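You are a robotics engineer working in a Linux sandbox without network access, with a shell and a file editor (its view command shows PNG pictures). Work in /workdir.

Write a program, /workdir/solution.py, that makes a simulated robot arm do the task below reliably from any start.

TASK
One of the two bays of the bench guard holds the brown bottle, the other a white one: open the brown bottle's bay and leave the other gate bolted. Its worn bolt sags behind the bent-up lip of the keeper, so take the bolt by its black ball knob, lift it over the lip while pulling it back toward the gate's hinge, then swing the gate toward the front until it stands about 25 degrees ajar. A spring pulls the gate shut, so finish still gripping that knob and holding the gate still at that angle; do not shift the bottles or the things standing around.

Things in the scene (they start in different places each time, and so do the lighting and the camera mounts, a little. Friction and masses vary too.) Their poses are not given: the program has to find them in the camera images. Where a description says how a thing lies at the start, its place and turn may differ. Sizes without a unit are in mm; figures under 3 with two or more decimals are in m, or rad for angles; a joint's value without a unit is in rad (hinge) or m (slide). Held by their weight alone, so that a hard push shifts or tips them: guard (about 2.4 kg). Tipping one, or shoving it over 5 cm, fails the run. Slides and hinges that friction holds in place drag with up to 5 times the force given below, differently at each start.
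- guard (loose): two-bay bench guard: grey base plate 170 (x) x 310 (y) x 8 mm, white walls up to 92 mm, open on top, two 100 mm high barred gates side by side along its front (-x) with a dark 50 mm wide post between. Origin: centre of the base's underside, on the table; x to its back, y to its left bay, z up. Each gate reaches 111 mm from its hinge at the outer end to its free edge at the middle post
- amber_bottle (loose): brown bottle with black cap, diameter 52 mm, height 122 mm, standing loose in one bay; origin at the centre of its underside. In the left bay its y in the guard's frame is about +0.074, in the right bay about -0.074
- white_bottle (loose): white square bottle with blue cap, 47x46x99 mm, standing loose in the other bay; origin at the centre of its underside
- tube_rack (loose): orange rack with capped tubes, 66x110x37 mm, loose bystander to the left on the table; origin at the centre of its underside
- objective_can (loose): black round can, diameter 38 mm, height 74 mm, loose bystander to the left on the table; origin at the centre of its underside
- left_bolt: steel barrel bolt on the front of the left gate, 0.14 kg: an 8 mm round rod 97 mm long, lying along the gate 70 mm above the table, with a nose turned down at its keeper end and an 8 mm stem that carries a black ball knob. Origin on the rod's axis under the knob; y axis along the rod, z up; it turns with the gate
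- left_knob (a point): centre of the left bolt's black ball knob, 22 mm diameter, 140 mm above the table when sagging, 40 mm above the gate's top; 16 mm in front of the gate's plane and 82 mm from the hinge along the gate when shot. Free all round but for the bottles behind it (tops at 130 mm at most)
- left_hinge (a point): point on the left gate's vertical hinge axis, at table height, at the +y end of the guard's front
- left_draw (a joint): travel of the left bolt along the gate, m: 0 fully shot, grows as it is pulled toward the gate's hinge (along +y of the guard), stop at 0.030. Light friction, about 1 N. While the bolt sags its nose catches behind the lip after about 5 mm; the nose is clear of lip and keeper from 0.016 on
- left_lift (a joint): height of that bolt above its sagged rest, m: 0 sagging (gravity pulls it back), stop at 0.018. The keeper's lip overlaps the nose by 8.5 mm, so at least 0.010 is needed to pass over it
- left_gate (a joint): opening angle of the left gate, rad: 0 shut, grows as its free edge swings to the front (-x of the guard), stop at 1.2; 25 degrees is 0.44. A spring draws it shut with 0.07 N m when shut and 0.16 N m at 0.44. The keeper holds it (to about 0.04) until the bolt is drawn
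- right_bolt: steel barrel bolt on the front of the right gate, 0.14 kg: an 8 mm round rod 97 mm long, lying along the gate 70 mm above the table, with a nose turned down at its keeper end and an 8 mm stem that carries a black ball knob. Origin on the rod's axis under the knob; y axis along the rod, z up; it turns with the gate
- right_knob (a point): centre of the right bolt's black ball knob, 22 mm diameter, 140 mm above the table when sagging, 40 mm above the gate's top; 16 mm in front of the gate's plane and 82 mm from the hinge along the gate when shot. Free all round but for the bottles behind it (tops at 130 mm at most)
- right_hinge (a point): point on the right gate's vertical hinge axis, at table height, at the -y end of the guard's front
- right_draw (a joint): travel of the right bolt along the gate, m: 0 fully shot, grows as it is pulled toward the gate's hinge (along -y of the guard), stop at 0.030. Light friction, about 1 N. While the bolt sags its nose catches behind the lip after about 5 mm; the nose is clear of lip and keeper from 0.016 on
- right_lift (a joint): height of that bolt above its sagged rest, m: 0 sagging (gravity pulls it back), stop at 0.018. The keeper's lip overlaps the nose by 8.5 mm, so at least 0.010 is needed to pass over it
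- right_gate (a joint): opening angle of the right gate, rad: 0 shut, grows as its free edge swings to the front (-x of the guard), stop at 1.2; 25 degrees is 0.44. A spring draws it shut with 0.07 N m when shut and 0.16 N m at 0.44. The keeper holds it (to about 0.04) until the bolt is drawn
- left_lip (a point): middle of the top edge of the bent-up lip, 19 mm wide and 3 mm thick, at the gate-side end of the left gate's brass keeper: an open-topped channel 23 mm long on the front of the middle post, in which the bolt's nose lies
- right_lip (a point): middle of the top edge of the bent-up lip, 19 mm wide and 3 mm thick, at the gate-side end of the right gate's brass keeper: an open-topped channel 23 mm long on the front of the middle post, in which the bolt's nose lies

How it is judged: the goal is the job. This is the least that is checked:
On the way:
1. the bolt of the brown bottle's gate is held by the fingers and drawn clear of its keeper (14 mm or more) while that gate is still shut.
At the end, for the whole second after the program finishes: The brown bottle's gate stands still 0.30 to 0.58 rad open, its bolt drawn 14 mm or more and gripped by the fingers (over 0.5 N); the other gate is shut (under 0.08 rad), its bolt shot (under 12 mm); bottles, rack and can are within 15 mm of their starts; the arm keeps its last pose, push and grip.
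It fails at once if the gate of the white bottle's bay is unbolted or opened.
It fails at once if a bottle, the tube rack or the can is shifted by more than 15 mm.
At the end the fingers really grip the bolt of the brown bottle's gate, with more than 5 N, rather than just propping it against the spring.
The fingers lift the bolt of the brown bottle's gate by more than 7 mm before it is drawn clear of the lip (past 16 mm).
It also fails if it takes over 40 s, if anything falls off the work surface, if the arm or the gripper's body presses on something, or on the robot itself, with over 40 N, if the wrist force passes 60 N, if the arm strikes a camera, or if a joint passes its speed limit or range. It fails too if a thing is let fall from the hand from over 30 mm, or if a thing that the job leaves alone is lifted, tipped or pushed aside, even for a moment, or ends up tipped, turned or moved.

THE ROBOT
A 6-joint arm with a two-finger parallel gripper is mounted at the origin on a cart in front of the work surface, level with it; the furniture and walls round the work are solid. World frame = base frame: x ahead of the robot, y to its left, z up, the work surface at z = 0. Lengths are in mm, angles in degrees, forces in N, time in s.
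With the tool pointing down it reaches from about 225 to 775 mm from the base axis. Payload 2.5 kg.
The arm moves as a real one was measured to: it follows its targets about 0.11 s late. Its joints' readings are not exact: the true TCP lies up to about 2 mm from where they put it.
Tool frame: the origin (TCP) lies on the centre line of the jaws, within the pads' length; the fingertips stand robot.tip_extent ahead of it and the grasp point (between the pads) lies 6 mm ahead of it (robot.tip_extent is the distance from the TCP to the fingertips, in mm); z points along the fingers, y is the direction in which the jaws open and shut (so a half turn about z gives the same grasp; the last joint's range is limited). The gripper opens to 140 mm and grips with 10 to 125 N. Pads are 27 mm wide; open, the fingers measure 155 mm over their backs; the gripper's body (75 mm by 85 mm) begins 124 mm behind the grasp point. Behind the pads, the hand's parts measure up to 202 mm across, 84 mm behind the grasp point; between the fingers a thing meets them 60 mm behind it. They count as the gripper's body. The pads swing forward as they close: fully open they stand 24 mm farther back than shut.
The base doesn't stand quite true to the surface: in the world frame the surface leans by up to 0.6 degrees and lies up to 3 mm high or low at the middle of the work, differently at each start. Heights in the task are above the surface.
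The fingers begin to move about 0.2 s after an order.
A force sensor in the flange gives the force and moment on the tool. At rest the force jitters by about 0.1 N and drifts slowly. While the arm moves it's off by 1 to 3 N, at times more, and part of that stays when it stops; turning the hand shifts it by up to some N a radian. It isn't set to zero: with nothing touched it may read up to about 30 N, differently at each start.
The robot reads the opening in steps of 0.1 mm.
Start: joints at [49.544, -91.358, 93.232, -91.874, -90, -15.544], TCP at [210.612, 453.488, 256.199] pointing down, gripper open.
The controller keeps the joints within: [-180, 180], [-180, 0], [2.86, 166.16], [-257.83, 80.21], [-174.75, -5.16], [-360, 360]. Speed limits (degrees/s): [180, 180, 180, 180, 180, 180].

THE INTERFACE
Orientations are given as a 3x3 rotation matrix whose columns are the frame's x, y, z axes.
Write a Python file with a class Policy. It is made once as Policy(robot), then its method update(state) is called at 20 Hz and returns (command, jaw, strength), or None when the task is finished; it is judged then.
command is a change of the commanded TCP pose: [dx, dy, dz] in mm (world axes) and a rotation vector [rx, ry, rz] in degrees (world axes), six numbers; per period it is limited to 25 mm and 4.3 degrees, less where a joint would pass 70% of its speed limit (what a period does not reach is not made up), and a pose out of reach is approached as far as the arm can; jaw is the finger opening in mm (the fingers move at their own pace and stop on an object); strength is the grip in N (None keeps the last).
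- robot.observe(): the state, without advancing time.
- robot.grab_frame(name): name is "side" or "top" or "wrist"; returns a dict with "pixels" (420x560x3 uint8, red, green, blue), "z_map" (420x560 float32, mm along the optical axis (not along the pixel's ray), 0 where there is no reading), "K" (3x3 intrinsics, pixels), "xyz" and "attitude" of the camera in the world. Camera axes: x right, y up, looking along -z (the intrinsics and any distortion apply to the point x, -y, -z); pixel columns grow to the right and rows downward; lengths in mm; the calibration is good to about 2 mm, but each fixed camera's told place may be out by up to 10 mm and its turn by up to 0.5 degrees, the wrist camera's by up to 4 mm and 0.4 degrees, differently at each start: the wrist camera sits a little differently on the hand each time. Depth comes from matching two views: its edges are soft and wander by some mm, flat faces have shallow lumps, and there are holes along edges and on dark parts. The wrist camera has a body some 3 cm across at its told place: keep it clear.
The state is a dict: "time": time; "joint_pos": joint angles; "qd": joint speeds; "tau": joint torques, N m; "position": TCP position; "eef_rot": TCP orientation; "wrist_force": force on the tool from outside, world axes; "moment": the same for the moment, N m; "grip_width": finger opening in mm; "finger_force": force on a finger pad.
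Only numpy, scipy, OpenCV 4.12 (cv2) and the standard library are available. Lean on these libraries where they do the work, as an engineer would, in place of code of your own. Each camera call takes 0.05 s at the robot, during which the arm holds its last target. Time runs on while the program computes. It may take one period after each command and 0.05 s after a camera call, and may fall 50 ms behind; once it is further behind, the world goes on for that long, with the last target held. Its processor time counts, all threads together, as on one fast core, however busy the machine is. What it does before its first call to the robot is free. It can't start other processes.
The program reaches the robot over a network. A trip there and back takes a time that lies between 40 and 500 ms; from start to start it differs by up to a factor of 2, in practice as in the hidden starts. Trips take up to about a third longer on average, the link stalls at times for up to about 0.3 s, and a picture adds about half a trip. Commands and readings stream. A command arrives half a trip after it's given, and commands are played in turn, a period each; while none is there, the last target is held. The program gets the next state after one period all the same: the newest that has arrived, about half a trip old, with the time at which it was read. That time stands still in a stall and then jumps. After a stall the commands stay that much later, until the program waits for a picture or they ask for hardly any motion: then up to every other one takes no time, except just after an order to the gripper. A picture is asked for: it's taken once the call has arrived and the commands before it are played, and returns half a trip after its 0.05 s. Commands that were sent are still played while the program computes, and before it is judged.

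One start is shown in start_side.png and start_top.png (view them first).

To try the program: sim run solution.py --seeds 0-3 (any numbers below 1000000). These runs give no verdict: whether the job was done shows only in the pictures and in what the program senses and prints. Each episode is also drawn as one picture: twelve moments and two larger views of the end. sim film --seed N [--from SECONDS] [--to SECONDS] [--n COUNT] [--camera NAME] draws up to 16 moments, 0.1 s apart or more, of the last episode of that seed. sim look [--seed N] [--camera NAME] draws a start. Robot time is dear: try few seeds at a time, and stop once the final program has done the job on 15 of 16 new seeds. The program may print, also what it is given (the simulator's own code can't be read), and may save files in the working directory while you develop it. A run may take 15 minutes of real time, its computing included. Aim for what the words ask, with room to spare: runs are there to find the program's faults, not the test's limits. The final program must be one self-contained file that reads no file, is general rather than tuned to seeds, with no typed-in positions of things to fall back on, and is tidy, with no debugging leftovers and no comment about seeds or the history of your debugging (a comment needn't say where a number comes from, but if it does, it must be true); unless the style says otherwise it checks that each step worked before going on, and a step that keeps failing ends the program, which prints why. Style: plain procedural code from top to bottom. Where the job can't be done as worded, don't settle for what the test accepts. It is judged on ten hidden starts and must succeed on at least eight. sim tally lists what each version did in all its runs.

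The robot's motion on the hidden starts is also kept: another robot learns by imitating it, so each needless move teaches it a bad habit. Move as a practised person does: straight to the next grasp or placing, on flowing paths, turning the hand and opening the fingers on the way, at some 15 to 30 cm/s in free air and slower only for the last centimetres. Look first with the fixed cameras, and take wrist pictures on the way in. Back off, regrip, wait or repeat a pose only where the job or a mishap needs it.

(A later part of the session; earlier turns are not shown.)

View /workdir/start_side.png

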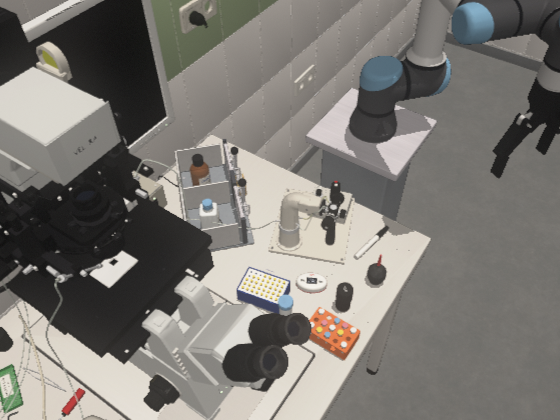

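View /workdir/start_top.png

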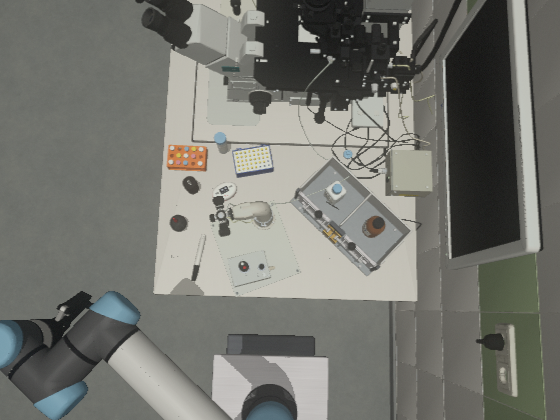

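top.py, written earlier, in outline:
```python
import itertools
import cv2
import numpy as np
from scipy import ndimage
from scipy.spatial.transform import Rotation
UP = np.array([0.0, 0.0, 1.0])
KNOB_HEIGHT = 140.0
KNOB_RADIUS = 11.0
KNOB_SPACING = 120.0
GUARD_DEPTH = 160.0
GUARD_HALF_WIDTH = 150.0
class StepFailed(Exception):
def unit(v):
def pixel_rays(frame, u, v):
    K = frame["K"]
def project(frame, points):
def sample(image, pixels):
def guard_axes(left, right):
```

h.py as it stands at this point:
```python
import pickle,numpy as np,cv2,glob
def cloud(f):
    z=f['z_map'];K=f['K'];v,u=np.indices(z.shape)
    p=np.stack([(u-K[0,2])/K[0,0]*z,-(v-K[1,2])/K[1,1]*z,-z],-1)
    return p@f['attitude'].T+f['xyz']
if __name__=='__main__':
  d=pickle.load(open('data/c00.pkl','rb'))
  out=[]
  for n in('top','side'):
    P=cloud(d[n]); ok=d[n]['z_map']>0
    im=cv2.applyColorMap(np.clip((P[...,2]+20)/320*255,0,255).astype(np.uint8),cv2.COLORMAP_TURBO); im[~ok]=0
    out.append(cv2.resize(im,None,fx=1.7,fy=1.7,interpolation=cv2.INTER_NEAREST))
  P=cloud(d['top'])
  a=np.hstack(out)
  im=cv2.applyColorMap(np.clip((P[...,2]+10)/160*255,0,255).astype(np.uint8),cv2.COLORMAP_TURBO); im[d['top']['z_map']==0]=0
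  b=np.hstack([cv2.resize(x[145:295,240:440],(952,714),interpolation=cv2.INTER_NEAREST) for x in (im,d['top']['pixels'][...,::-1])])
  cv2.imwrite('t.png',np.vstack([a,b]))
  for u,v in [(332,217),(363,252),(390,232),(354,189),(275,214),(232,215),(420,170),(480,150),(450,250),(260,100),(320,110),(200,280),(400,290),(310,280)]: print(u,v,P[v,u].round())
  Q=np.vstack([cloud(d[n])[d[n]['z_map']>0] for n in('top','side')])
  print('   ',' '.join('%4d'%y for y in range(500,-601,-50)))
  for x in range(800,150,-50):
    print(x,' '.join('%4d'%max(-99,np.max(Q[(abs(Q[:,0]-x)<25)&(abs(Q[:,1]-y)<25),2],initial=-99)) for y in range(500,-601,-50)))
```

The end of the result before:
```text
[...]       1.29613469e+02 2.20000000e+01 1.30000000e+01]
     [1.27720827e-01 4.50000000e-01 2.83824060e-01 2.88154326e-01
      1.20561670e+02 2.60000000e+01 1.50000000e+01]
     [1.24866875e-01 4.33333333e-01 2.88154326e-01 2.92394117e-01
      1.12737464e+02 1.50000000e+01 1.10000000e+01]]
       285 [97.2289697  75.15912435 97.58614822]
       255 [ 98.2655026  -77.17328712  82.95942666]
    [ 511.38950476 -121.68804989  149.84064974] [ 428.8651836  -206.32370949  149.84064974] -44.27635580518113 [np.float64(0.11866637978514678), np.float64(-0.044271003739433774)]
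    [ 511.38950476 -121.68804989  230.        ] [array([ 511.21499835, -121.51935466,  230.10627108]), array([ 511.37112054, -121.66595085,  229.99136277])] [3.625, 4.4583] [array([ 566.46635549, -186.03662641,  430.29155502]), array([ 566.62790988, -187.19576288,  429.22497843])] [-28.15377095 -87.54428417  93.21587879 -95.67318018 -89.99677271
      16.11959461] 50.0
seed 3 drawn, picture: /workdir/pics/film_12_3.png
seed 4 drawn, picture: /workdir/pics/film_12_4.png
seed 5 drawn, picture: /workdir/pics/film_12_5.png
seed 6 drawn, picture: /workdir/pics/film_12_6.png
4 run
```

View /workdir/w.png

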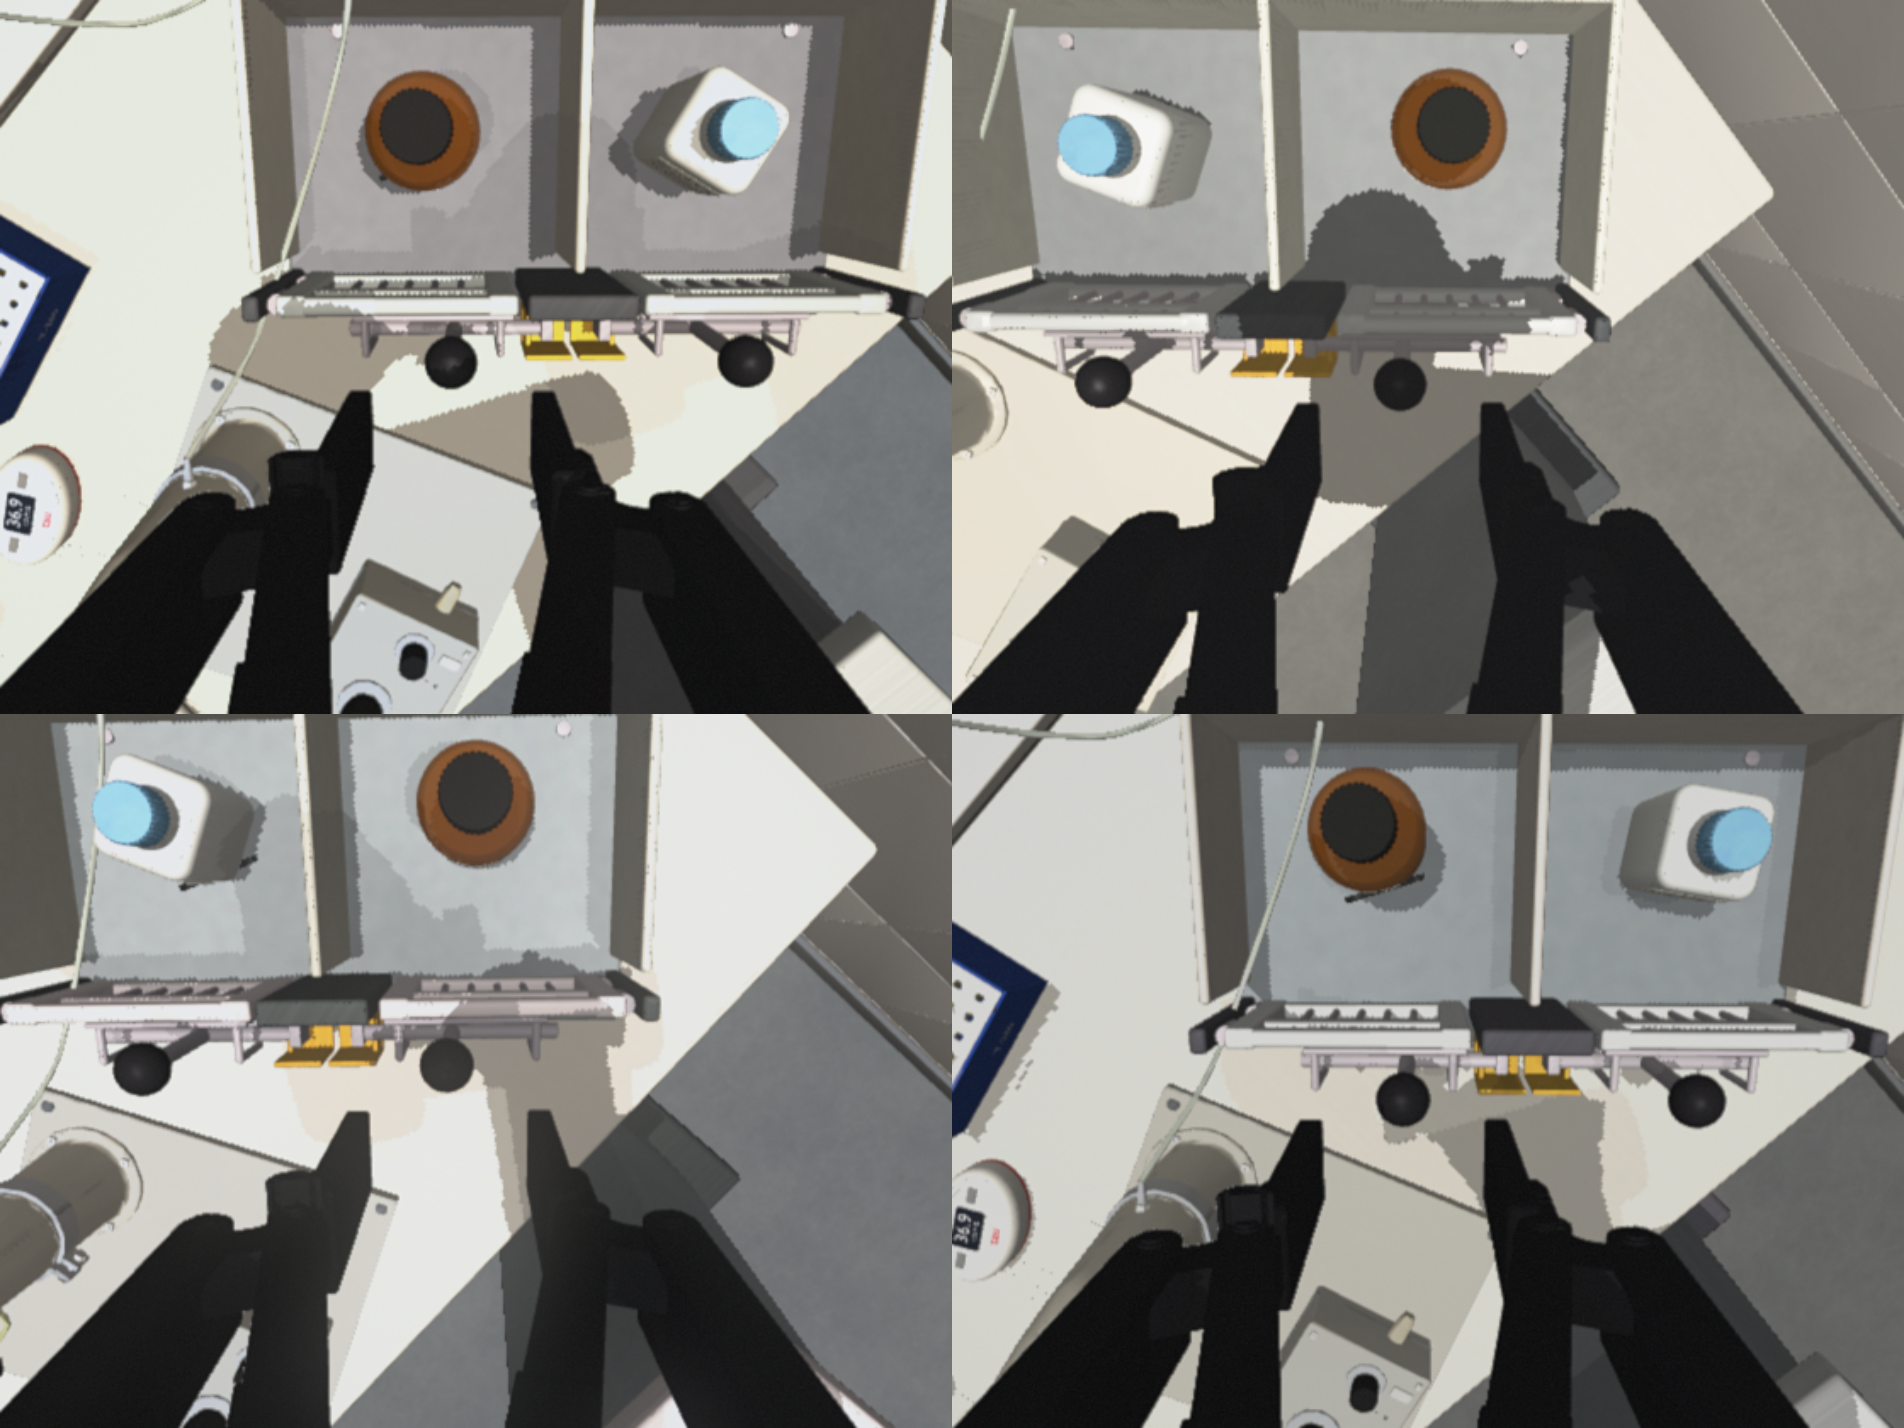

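```bash
cd /workdir; cat > wr.py <<'E'
from top import *
from scipy.optimize import least_squares
PAD_WIDTH=27.
def log_shade(frame):
    return ndimage.gaussian_filter(np.log(frame["pixels"].mean(axis=2) + 10), 0.7)

def edge_contrast(shade, pixels, normals):
    return sample(shade, pixels + normals) - sample(shade, pixels - normals)

def grid(reach, step):
    s = np.arange(-reach, reach + step / 2, step)
    return np.stack(np.meshgrid(s, s), -1).reshape(-1, 2)

def fingertip_error(frame, shade, position, rotation, opening, tip):
    half = PAD_WIDTH/2
    inner = [(x, k * opening / 2, tip) for k in (-1, 1) for x in np.linspace(half-2, -half+6, 10)]
    front = [(half, k * (opening / 2 + y), tip) for k in (-1, 1) for y in np.linspace(1.5, 5, 5)]
    outward = [(0, -k, 0) for k in (-1, 1) for _ in range(10)] + [(1, 0, 0)] * 10
    edge = position + np.array(inner + front) @ rotation.T
    normals = unit(project(frame, edge + np.array(outward) @ rotation.T) - project(frame, edge))
    shift = np.zeros(3)
    for reach, step in ((7, .4), (.5, .1)):
        shifts = shift + grid(reach, step) @ frame["attitude"][:, :2].T
        c = edge_contrast(shade, project(frame, edge + shifts[:, None]), normals)
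        score = np.sqrt(np.clip(c, 0, None)).mean(axis=1)
        shift = shifts[score.argmax()]
    return shift, c[score.argmax()], project(frame,edge+shift)

def outline(frame, centre, n=48):
    sight = unit(centre - frame["xyz"])
    a = unit(np.cross(sight, frame["attitude"][:, 0]))
    t = np.linspace(0, 2 * np.pi, n, endpoint=False)[:, None]
    return KNOB_RADIUS * (np.cos(t) * a + np.sin(t) * np.cross(sight, a))

def fit_knob(frame, shade, guess):
    rim = project(frame, guess + outline(frame, guess)) - project(frame, guess)
    normals = unit(rim)
    centres = project(frame, guess) + grid(42, 1.5)
    c = edge_contrast(shade, centres[:, None] + rim, 2*normals)
    centre = centres[np.clip(c, -.3, .3).mean(axis=1).argmax()]
    steps = np.arange(-3, 3.01, 0.1)
    probes = centre + rim + steps[:, None, None] * normals
    c = edge_contrast(frame['pixels'].mean(axis=2), probes, .7*normals)
    c2 = edge_contrast(shade, probes, .7*normals)
    edge = probes[(c*c2*(c>0)).argmax(axis=0), np.arange(len(rim))]
    rays = unit(pixel_rays(frame, *edge.T))
    def miss(p):
        return np.linalg.norm(np.cross(rays, p - frame["xyz"]), axis=1) - KNOB_RADIUS
    start = frame["xyz"] + unit(rays.mean(axis=0)) * np.linalg.norm(guess - frame["xyz"])
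    fit = least_squares(miss, start, loss="cauchy", f_scale=0.3)
    return fit.x, np.mean(np.abs(fit.fun) < 0.6), edge

if __name__=='__main__':
    import pickle,glob,time
    from h import cloud
    np.set_printoptions(precision=2,suppress=True,linewidth=160)
    ims=[]
    for fn in sorted(glob.glob('wd/w*.pkl')):
        d=pickle.load(open(fn,'rb'));print(fn)
        for f,st in zip(d['w'],d['ss']):
            t=time.time()
            sh=log_shade(f)
            R=f['attitude']@(d['ss'][1]['eef_rot'].T@d['w'][1]['attitude']).T
            pos=f['xyz']-R@(d['ss'][1]['eef_rot'].T@(d['w'][1]['xyz']-d['ss'][1]['position']))
            s,c,px=fingertip_error(f,sh,pos,R,50,23)
            ks=[fit_knob(f,sh,np.r_[g[:2],140]) for g in (d['l'],d['r'])]
            el=time.time()-t
            print('  pos',pos-st['position'],np.degrees(Rotation.from_matrix(R@st['eef_rot'].T).as_rotvec()),'shift',R.T@s,np.percentile(c,[10,50]),el)
            P=cloud(f);ok=f['z_map']>0
            on=[f['xyz']+(k[0]-f['xyz'])*(140-f['xyz'][2])/(k[0][2]-f['xyz'][2]) for k in ks]
            zs=[]
            for k in ks:
                u,v=project(f,k[0]).round().astype(int);w=P[v-4:v+5,u-4:u+5][ok[v-4:v+5,u-4:u+5]]
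                zs.append(np.median(np.linalg.norm(w-f['xyz'],axis=1))+11-np.linalg.norm(k[0]-f['xyz']) if len(w) else np.nan)
            tab=np.median(P[ok&(abs(P[...,2])<15),2])
            print('    ',ks[0][0],ks[1][0],round(ks[0][1],2),round(ks[1][1],2),'sep %.2f %.2f'%(np.linalg.norm(ks[0][0]-ks[1][0]),np.linalg.norm(on[0]-on[1])),on[0],on[1],np.array(zs),'low %.1f'%tab)
        im=cv2.resize(f['pixels'][...,::-1],None,fx=4,fy=4,interpolation=cv2.INTER_NEAREST)
        for p in np.vstack([px,ks[0][2],ks[1][2]]): cv2.circle(im,tuple(((p+.5)*4).astype(int)),1,(0,0,255),-1)
        ims.append(im[720:1140,200:2000])
    cv2.imwrite('w.png',np.vstack(ims))
E
python wr.py
```

View /workdir/w.png

```text
wd/w00.pkl
  pos [-0.44  0.79  1.02] [0.   0.01 0.23] shift [3.39 1.7  0.88] [0.94 1.12] 0.09246563911437988
     [ 508.98 -127.42  126.67] [ 419.44 -214.55  125.98] 1.0 0.98 sep 124.94 119.20 [ 511.15 -130.23  140.  ] [ 425.84 -213.49  140.  ] [-10.   -10.71] low -0.8
  pos [ 0. -0.  0.] [-0.  0.  0.] shift [3.39 1.7  0.88] [0.94 1.12] 0.07778716087341309
     [ 509.08 -127.6   127.34] [ 419.08 -214.56  125.46] 1.0 1.0 sep 125.16 119.21 [ 511.15 -130.33  140.  ] [ 425.76 -213.51  140.  ] [ -9.3  -11.22] low -0.8
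wd/w01.pkl
  pos [-0.29  0.86  0.9 ] [0.01 0.01 0.2 ] shift [-0.29  0.5  -0.08] [0.46 0.67] 0.07189464569091797
     [ 475.99 -109.26  128.2 ] [ 393.9  -204.63  131.4 ] 1.0 1.0 sep 125.87 120.82 [ 475.15 -115.55  140.  ] [ 395.65 -206.52  140.  ] [-14.22  -8.11] low 9.1
  pos [0. 0. 0.] [ 0.  0. -0.] shift [-0.29  0.5  -0.08] [0.46 0.66] 0.0776515007019043
     [ 475.96 -109.64  129.15] [ 393.72 -204.4   130.62] 1.0 1.0 sep 125.48 120.88 [ 475.18 -115.49  140.  ] [ 395.63 -206.51  140.  ] [-13.22  -8.79] low 9.0
wd/w02.pkl
  pos [-0.33  0.89  1.01] [0.01 0.01 0.24] shift [1.84 0.8  0.48] [0.63 0.76] 0.07345890998840332
     [ 525.77 -108.15  133.45] [ 432.23 -192.32  136.48] 0.92 1.0 sep 125.87 122.94 [ 524.58 -111.38  140.  ] [ 432.71 -193.07  140.  ] [-9.97 -6.54] low 9.4
  pos [-0. -0.  0.] [-0. -0.  0.] shift [1.84 0.8  0.48] [0.62 0.76] 0.06917977333068848
     [ 525.81 -107.97  133.18] [ 432.15 -192.19  136.09] 0.94 1.0 sep 125.99 122.94 [ 524.57 -111.37  140.  ] [ 432.68 -193.04  140.  ] [-10.51  -6.79] low 9.2
wd/w03.pkl
  pos [-0.45  0.78  1.  ] [0.01 0.01 0.23] shift [-1.26  1.8  -0.33] [0.46 0.67] 0.07044696807861328
     [ 509.68 -119.1   137.36] [ 425.04 -205.8   136.65] 1.0 1.0 sep 121.17 119.81 [ 510.19 -119.7   140.  ] [ 426.65 -205.58  140.  ] [ -9.59 -10.76] low 7.8
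  pos [ 0. -0. -0.] [0. 0. 0.] shift [-1.26  1.8  -0.33] [0.49 0.67] 0.06971144676208496
     [ 509.81 -119.22  138.01] [ 425.32 -205.61  137.51] 1.0 1.0 sep 120.84 119.82 [ 510.2  -119.68  140.  ] [ 426.53 -205.46  140.  ] [ -9.16 -10.19] low 7.8
```

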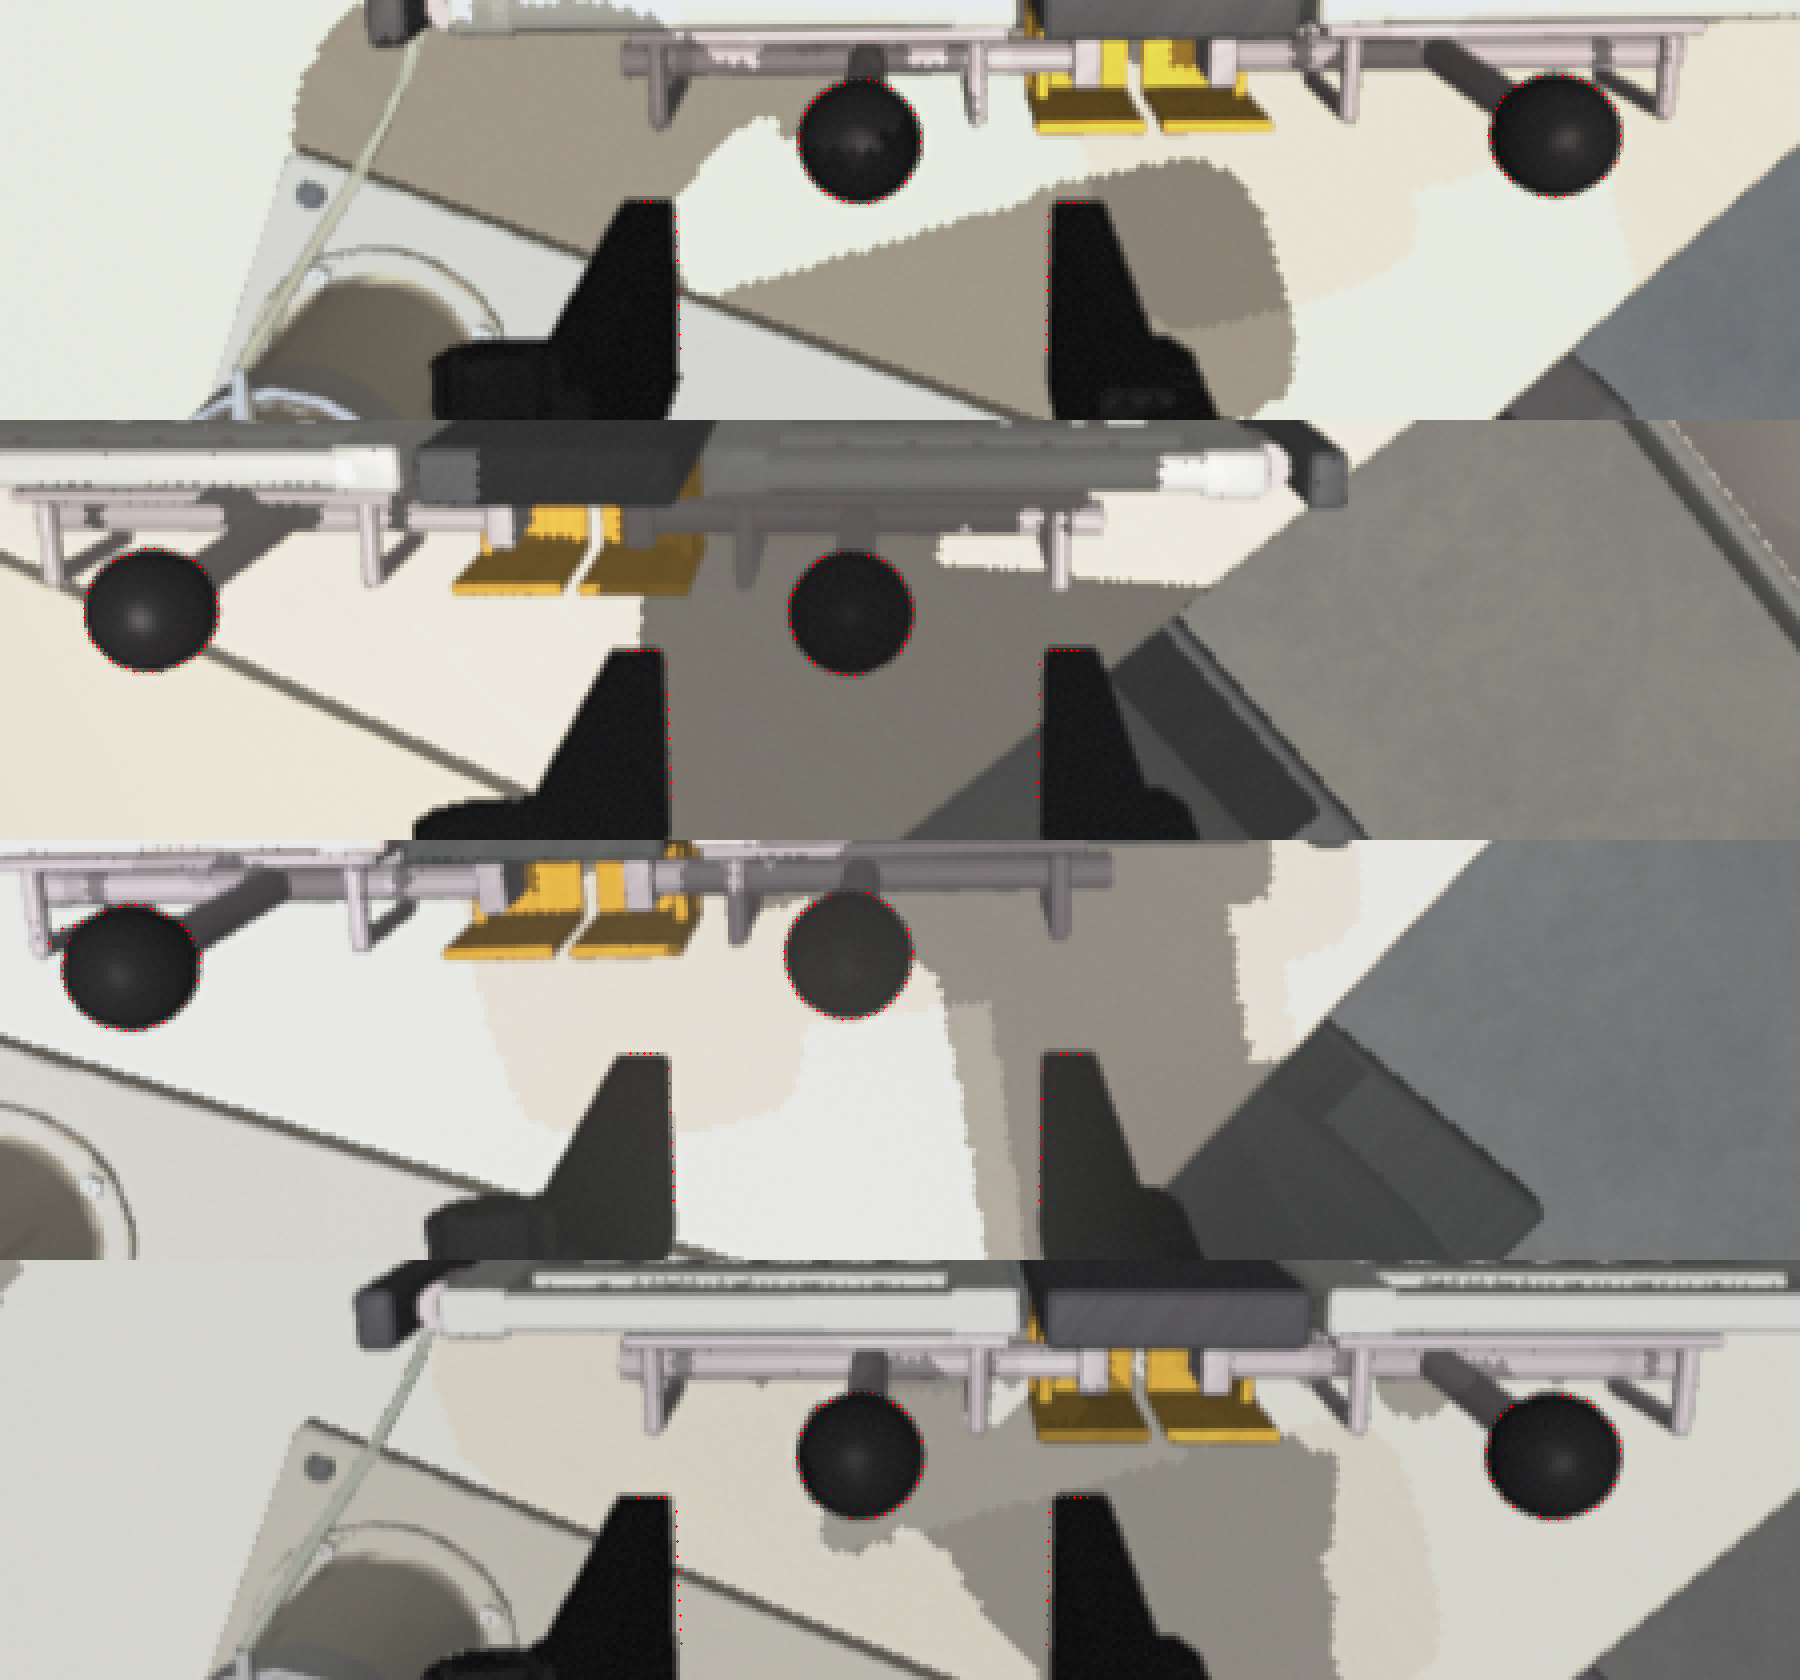

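```bash
cd /workdir; cat > solution.py <<'E'
"""Unbolt the gate of the brown bottle's bay and hold it ajar by its knob.

The top camera finds the guard and the bay, and a wrist picture on the way in
pins down the knob. The hand grips the knob from above with its jaws along the
gate, lifts and draws the bolt in one curve, and swings about the hinge.
Lengths are in mm, forces in N, times in s.
"""
import itertools
from types import SimpleNamespace

import numpy as np
from scipy import ndimage
from scipy.interpolate import BPoly
from scipy.optimize import least_squares, minimize
from scipy.spatial.transform import Rotation

UP = np.array([0.0, 0.0, 1.0])
PERIOD = 0.05
TRIES = 3
PATIENCE = 3.0              # longest wait for a reading to confirm a step

# The guard. Depths count backward from the line through the two knobs.
KNOB_HEIGHT = 140.0
KNOB_RADIUS = 11.0
KNOB_SPACING = 120.0
HINGE_DEPTH = 16.0
HINGE_REACH = 82.0          # along the gate, from the knob of a shot bolt
WALL_HEIGHT = 92.0
WALL_DEPTH = 155.0
WALL_HALF_WIDTH = 147.0
BAY_DEPTH = 90.0
BAY_OFFSET = 74.0

# The hand.
PAD_WIDTH = 27.0
GRASP_AHEAD = 6.0           # grasp point ahead of the TCP
OPENING = 50.0
TIP_SETBACK = 2.0           # the pads stand this much farther back at OPENING than shut
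GRIP = 40.0
FORCE_LIMIT = 12.0          # more than the bolt and the spring resist with

# The job.
LOOK_HEIGHT = 90.0          # TCP above the knob for the wrist picture
GRIP_BIAS = 1.0             # toward the hinge, the way in which a shot bolt can give
LIFT = 14.5
DRAW = 22.0
AJAR = np.radians(25.0)


class StepFailed(Exception):
    """A step did not work; the message says why."""


# ---------------------------------------------------------------- geometry

def unit(v):
    return v / np.linalg.norm(v, axis=-1, keepdims=True)


def square_grid(reach, step):
    s = np.arange(-reach, reach + step / 2, step)
    return np.stack(np.meshgrid(s, s), -1).reshape(-1, 2)


def pixel_rays(frame, pixels):
    """World directions through (column, row) pixels, of length 1 along the optical axis."""
    K = frame["K"]
    x, y = (pixels[..., 0] - K[0, 2]) / K[0, 0], (pixels[..., 1] - K[1, 2]) / K[1, 1]
    return np.stack([x, -y, -np.ones_like(x)], -1) @ frame["attitude"].T


def project(frame, points):
    """The (column, row) pixels of world points."""
    p = ((points - frame["xyz"]) @ frame["attitude"] * [1, -1, -1]) @ frame["K"].T
    return p[..., :2] / p[..., 2:]


def at_height(frame, rays, z):
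    """Where rays from the camera cross the level z."""
    return frame["xyz"] + rays * (z - frame["xyz"][2]) / rays[..., 2:]


def sample(image, pixels):
    return ndimage.map_coordinates(image, [pixels[..., 1], pixels[..., 0]], order=1, mode="nearest")


def guard_axes(knobs):
    """Columns: toward the guard's back, toward its left bay, up. knobs is (left, right)."""
    along = unit((knobs[0] - knobs[1]) * [1, 1, 0])
    return np.column_stack([np.cross(along, UP), along, UP])


def hand_rotation(knobs):
    """Fingers down, jaws along the gates, wrist camera over the bays."""
    return guard_axes(knobs) * [1, -1, -1]


# ------------------------------------------------------------------ vision

def log_shade(frame):
    return np.log(frame["pixels"].mean(axis=2) + 10)


def edge_contrast(shade, pixels, normals):
    """How much lighter the picture is just outside an edge than just inside it."""
    return sample(shade, pixels + normals) - sample(shade, pixels - normals)


def survey(frame):
    """From the top picture: the knobs (left, right) and the index of the brown bottle's bay."""
    depth = frame["z_map"]
    rays = pixel_rays(frame, np.dstack(np.indices(depth.shape, dtype=float)[::-1]))
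    cloud = frame["xyz"] + rays * depth[..., None]
    table = np.median(cloud[(depth > 0) & (np.abs(cloud[..., 2]) < 25), 2])
    height = np.where(depth > 0, cloud[..., 2] - table, 0.0)
    peak = ndimage.maximum_filter(height, 5)

    # Knob candidates are dark spots of the right size at about the right height.
    sigma = frame["K"][0, 0] * KNOB_RADIUS / (frame["xyz"][2] - KNOB_HEIGHT) / np.sqrt(2)
    darkness = ndimage.gaussian_laplace(log_shade(frame), sigma) * sigma ** 2
    is_spot = ((darkness == ndimage.maximum_filter(darkness, 7)) & (darkness > 0.1)
               & (np.abs(peak - KNOB_HEIGHT) < 55))
    spots, strength = at_height(frame, rays[is_spot], table + KNOB_HEIGHT), darkness[is_spot]

    # The knobs are the well-spaced pair that has the guard's walls behind it.
    shares = np.linspace(0.15, 1, 12)
    drop = WALL_HEIGHT - KNOB_HEIGHT
    walls = np.array([(WALL_DEPTH, WALL_HALF_WIDTH * k * s, drop) for k in (-1, 1) for s in shares]
                     + [(WALL_DEPTH * s, WALL_HALF_WIDTH * k, drop) for k in (-1, 0, 1) for s in shares])
    knobs, best = None, 0.0
    for i, j in itertools.permutations(range(len(spots)), 2):
        if abs(np.linalg.norm(spots[i] - spots[j]) - KNOB_SPACING) > 10:
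            continue
        pair = spots[[i, j]]
        outline = project(frame, pair.mean(axis=0) + walls @ guard_axes(pair).T)
        support = np.mean(np.abs(sample(peak, outline) - WALL_HEIGHT) < 40)
        score = support * min(strength[i], strength[j])
        if support > 0.55 and score > best:
            knobs, best = pair, score
    if knobs is None:
        raise StepFailed("the guard is not in the top picture")

    # The brown bottle is the redder of the two things standing in the bays.
    local = (cloud - knobs.mean(axis=0)) @ guard_axes(knobs)
    redness = []
    for y in (BAY_OFFSET, -BAY_OFFSET):
        bottle = (np.hypot(local[..., 0] - BAY_DEPTH, local[..., 1] - y) < 45) & (height > 55)
        if bottle.sum() < 40:
            raise StepFailed("a bay shows no bottle")
        red, _, blue = frame["pixels"][bottle].astype(float).T
        redness.append(np.mean((red - blue) / (red + blue + 1)))
    if abs(redness[0] - redness[1]) < 0.05:
        raise StepFailed("the two bottles cannot be told apart")
    return knobs - table * UP, int(np.argmax(redness))


def camera_error(frame, shade, state, tip):
    """How far from their true place the wrist camera shows the fingertips."""
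    half, gap = PAD_WIDTH / 2, state["grip_width"] / 2
    inner = [((x, k * gap, tip), (0, -k, 0)) for k in (-1, 1) for x in np.linspace(6 - half, half - 2, 10)]
    front = [((half, k * (gap + y), tip), (1, 0, 0)) for k in (-1, 1) for y in np.linspace(1.5, 5, 5)]
    edge, outward = np.array(inner + front).transpose(1, 0, 2) @ state["eef_rot"].T
    edge = edge + state["position"]
    normals = unit(project(frame, edge + outward) - project(frame, edge))

    def match(shift):
        contrast = edge_contrast(shade, project(frame, edge + shift[..., None, :]), normals)
        return np.sqrt(np.clip(contrast, 0, None)).mean(axis=-1)

    shifts = square_grid(7, 0.4) @ frame["attitude"][:, :2].T
    start = shifts[match(shifts).argmax()]
    fit = minimize(lambda shift: -match(shift), start, method="Nelder-Mead",
                   options={"initial_simplex": start + np.eye(4, 3), "xatol": 0.05, "fatol": 1e-3})
    if -fit.fun < 0.3 or np.linalg.norm(fit.x) > 9:
        raise StepFailed("the fingertips are not clear in the wrist picture")
    return fit.x


def fit_knob(frame, shade, guess):
    """The centre of the dark ball near guess, from its outline and its known height."""
    sight = unit(guess - frame["xyz"])
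    across = unit(np.cross(sight, frame["attitude"][:, 0]))
    angles = np.linspace(0, 2 * np.pi, 48, endpoint=False)[:, None]
    circle = KNOB_RADIUS * (np.cos(angles) * across + np.sin(angles) * np.cross(sight, across))
    rim = project(frame, guess + circle) - project(frame, guess)
    normals = unit(rim)

    centres = project(frame, guess) + square_grid(42, 1.5)
    votes = np.clip(edge_contrast(shade, centres[:, None] + rim, 2 * normals), -0.3, 0.3).mean(axis=1)
    probes = centres[votes.argmax()] + rim + np.arange(-3, 3.05, 0.1)[:, None, None] * normals
    edge = probes[edge_contrast(shade, probes, 0.7 * normals).argmax(axis=0), np.arange(len(rim))]

    rays = unit(pixel_rays(frame, edge))
    fit = least_squares(lambda p: np.linalg.norm(np.cross(rays, p), axis=1) - KNOB_RADIUS,
                        unit(rays.mean(axis=0)) * np.linalg.norm(guess - frame["xyz"]),
                        loss="cauchy", f_scale=0.3)
    if np.mean(np.abs(fit.fun) < 0.6) < 0.7:
        raise StepFailed("a knob is not clear in the wrist picture")
    return at_height(frame, fit.x, KNOB_HEIGHT)


def locate_knobs(robot, guesses):
    """Both knobs from one wrist picture, with the camera's place corrected by the fingertips."""
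    frame = robot.grab_frame("wrist")
    shade = ndimage.gaussian_filter(log_shade(frame), 0.7)
    error = camera_error(frame, shade, robot.observe(), robot.tip_extent - TIP_SETBACK)
    frame = dict(frame, xyz=frame["xyz"] - error)
    knobs = np.array([fit_knob(frame, shade, guess) for guess in guesses])
    if abs(np.linalg.norm(knobs[0] - knobs[1]) - KNOB_SPACING) > 10:
        raise StepFailed("the knobs in the wrist picture are wrongly spaced")
    return knobs


def retry(look):
    """The result of look(), which may take a few pictures to succeed."""
    for _ in range(TRIES - 1):
        try:
            return look()
        except StepFailed as reason:
            print(f"Looking again: {reason}.")
    return look()


# ------------------------------------------------------------------ motion
# These generators yield one command a period. hand holds the commanded pose
# and jaw opening, the newest state, and the force reading with nothing touched.

def bezier(*controls):
    return BPoly(np.array(controls)[:, None], [0, 1])(np.linspace(0, 1, 200))


def send(hand, move=(0, 0, 0), turn=(0, 0, 0)):
    hand.position = hand.position + move
    hand.rotation = Rotation.from_rotvec(turn).as_matrix() @ hand.rotation
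    hand.state = yield np.r_[move, np.degrees(turn)], hand.jaw, GRIP


def check_force(hand):
    force = np.linalg.norm(hand.state["wrist_force"] - hand.free_force)
    if force > FORCE_LIMIT:
        raise StepFailed(f"the hand met {force:.0f} N of resistance")


def holds_knob(hand):
    return abs(hand.state["grip_width"] - 2 * KNOB_RADIUS) < 3 and hand.state["finger_force"] > GRIP / 4


def check_hold(hand):
    check_force(hand)
    if not holds_knob(hand):
        raise StepFailed("the knob slipped from the fingers")


def arrived(hand):
    return np.linalg.norm(hand.state["position"] - hand.position) < 1.5


def follow(hand, path, rotation, speed, ramp, check=None):
    """Run along path with a smooth start and stop, turning evenly to rotation on the way."""
    arc = np.r_[0, np.cumsum(np.linalg.norm(np.diff(path, axis=0), axis=1))]
    periods = int(np.ceil(max(arc[-1] / speed + ramp, 2 * ramp) / PERIOD))
    t = (np.arange(periods) + 0.5) * PERIOD
    rise = np.clip(np.minimum(t, t[::-1]) / ramp, 0, 1)
    shares = rise ** 2 * (3 - 2 * rise)
    shares /= shares.sum()
    turn = Rotation.from_matrix(rotation @ hand.rotation.T).as_rotvec()
    for share, done in zip(shares, np.cumsum(shares)):
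        point = np.array([np.interp(done * arc[-1], arc, axis) for axis in path.T])
        yield from send(hand, point - hand.position, share * turn)
        if check:
            check(hand)


def confirm(hand, done, check, complaint):
    """Hold the pose until the readings, which come late, show that done(hand) is true."""
    for _ in range(round(PATIENCE / PERIOD)):
        check(hand)
        if done(hand):
            return
        yield from send(hand)
    raise StepFailed(complaint)


def settle(hand):
    """Let the arm catch up with its target, ahead of a picture."""
    for _ in range(2):
        yield from send(hand)


# ----------------------------------------------------------------- the job

def approach(hand, knobs, bay):
    """Arch over the things on the bench and come down to the viewpoint above the knob."""
    start, goal = hand.position, knobs[bay] + LOOK_HEIGHT * UP
    span = (goal - start) * [1, 1, 0]
    path = bezier(start, start + 0.4 * span + 30 * UP, goal - 0.1 * span + 90 * UP, goal)
    yield from follow(hand, path, hand_rotation(knobs), 280, 0.6)
    yield from settle(hand)


def grip_knob(hand, knobs, goal):
    above = goal + 0.5 * (hand.position[2] - goal[2]) * UP
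    yield from follow(hand, bezier(hand.position, above, above, goal), hand_rotation(knobs), 150, 0.4, check_force)
    hand.jaw = 0.0
    yield from confirm(hand, lambda h: arrived(h) and holds_knob(h), check_force,
                       "the fingers did not close on the knob")


def draw_bolt(hand, to_hinge):
    """Lift the bolt, curving into the pull as its nose rises past the lip."""
    raised = hand.position + LIFT * UP
    path = bezier(hand.position, raised, raised, raised + DRAW * to_hinge)
    yield from follow(hand, path, hand.rotation, 40, 0.3, check_hold)
    yield from confirm(hand, arrived, check_hold, "the bolt did not draw")


def back_off(hand, grasp):
    """Put the bolt back, let go and rise to the viewpoint."""
    if hand.jaw == 0.0:
        over = np.r_[grasp[:2], hand.position[2]]
        yield from follow(hand, bezier(hand.position, over, over, grasp), hand.rotation, 40, 0.3)
        hand.jaw = OPENING
        yield from confirm(hand, lambda h: h.state["grip_width"] > OPENING - 2, lambda h: None,
                           "the fingers did not open")
    view = grasp + (LOOK_HEIGHT - GRASP_AHEAD) * UP
    yield from follow(hand, bezier(hand.position, view), hand.rotation, 150, 0.4)
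    yield from settle(hand)


def swing_gate(hand, hinge, angle):
    turns = Rotation.from_rotvec(np.linspace(0, angle, 50)[:, None] * UP)
    path = hinge + turns.apply(hand.position - hinge)
    yield from follow(hand, path, turns[-1].as_matrix() @ hand.rotation, 35, 0.4, check_hold)
    yield from confirm(hand, lambda h: arrived(h) and np.abs(h.state["qd"]).max() < 0.5, check_hold,
                       "the gate did not come to rest ajar")


def open_bay(robot):
    state = robot.observe()
    hand = SimpleNamespace(position=state["position"], rotation=state["eef_rot"], jaw=OPENING,
                           state=state, free_force=None)
    knobs, bay = retry(lambda: survey(robot.grab_frame("top")))
    side = (1, -1)[bay]
    yield from approach(hand, knobs, bay)

    for attempt in range(1, TRIES + 1):
        knobs = retry(lambda: locate_knobs(robot, knobs))
        back, along, _ = guard_axes(knobs).T
        grasp = knobs[bay] + GRASP_AHEAD * UP + GRIP_BIAS * side * along
        hand.free_force = robot.observe()["wrist_force"]
        try:
            yield from grip_knob(hand, knobs, grasp)
            yield from draw_bolt(hand, side * along)
            break
        except StepFailed as reason:
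            yield from back_off(hand, grasp)
            if attempt == TRIES:
                raise
            print(f"Trying again: {reason}.")

    hinge = knobs[bay] + HINGE_DEPTH * back + HINGE_REACH * side * along
    yield from swing_gate(hand, hinge, -side * AJAR)
    print(f"Holding the {('left', 'right')[bay]} gate ajar.")


class Policy:
    def __init__(self, robot):
        self.job = open_bay(robot)
        self.started = False

    def update(self, state):
        message = state if self.started else None
        self.started = True
        try:
            return self.job.send(message)
        except StopIteration:
            return None
        except StepFailed as reason:
            print(f"Stopped: {reason}.")
            return None
E
cat > tail.py <<'E'

import pickle, os, time as _t
np.set_printoptions(precision=2, suppress=True, linewidth=160)
_P = Policy; _lk = locate_knobs; _ce = camera_error; REC = dict(frames=[], log=[], knobs=[], err=[])
def locate_knobs(r, g):
    k = _lk(r, g); REC['knobs'].append(k); print('knobs', (k - g).ravel(), 'sep %.1f' % np.linalg.norm(k[0] - k[1])); return k
def camera_error(f, s, st, t):
    e = _ce(f, s, st, t); REC['err'].append(st['eef_rot'].T @ e); print('camerr', REC['err'][-1]); return e
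class _R:
    def __init__(s, r): s.r = r; s.tip_extent = r.tip_extent
    def observe(s): return s.r.observe()
    def grab_frame(s, n):
        f = s.r.grab_frame(n); REC['frames'].append((n, f, s.r.observe(), len(REC['log']))); return f
class Policy(_P):
    def __init__(s, r): s.r = _R(r); _P.__init__(s, s.r); s.end = None
    def update(s, st):
        if s.end is None:
            c = _P.update(s, st); REC['log'].append((st, c))
            if c is not None: s.last = c; return c
            s.end = 0; print('done at', st['time'])
        s.end += 1
        if s.end < 20:
            REC['log'].append((st, None)); return np.zeros(6), s.last[1], s.last[2]
        for n in ('wrist', 'side', 'top'): s.r.grab_frame(n)
        fn = 'runs/r%03d.pkl' % len(os.listdir('runs')); print(fn); pickle.dump(REC, open(fn, 'wb'))
E
mkdir -p runs; cat solution.py tail.py > dev.py; sim run dev.py --seeds 4-5
cat > lg.py <<'E'
import pickle,sys,numpy as np
np.set_printoptions(precision=1,suppress=True,linewidth=160,floatmode='fixed')
d=pickle.load(open(sys.argv[1],'rb'));n,f,s0,i0=d['frames'][1]
R=s0['eef_rot']
for st,c in d['log'][i0:]:
    print('%.2f'%st['time'],R.T@(st['position']-s0['position']),R.T@(st['wrist_force']-s0['wrist_force']),st['grip_width'],round(st['finger_force'],1),None if c is None else (round(float(np.linalg.norm(c[0][:3])),1),c[1]))
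E
python lg.py runs/r000.pkl
```

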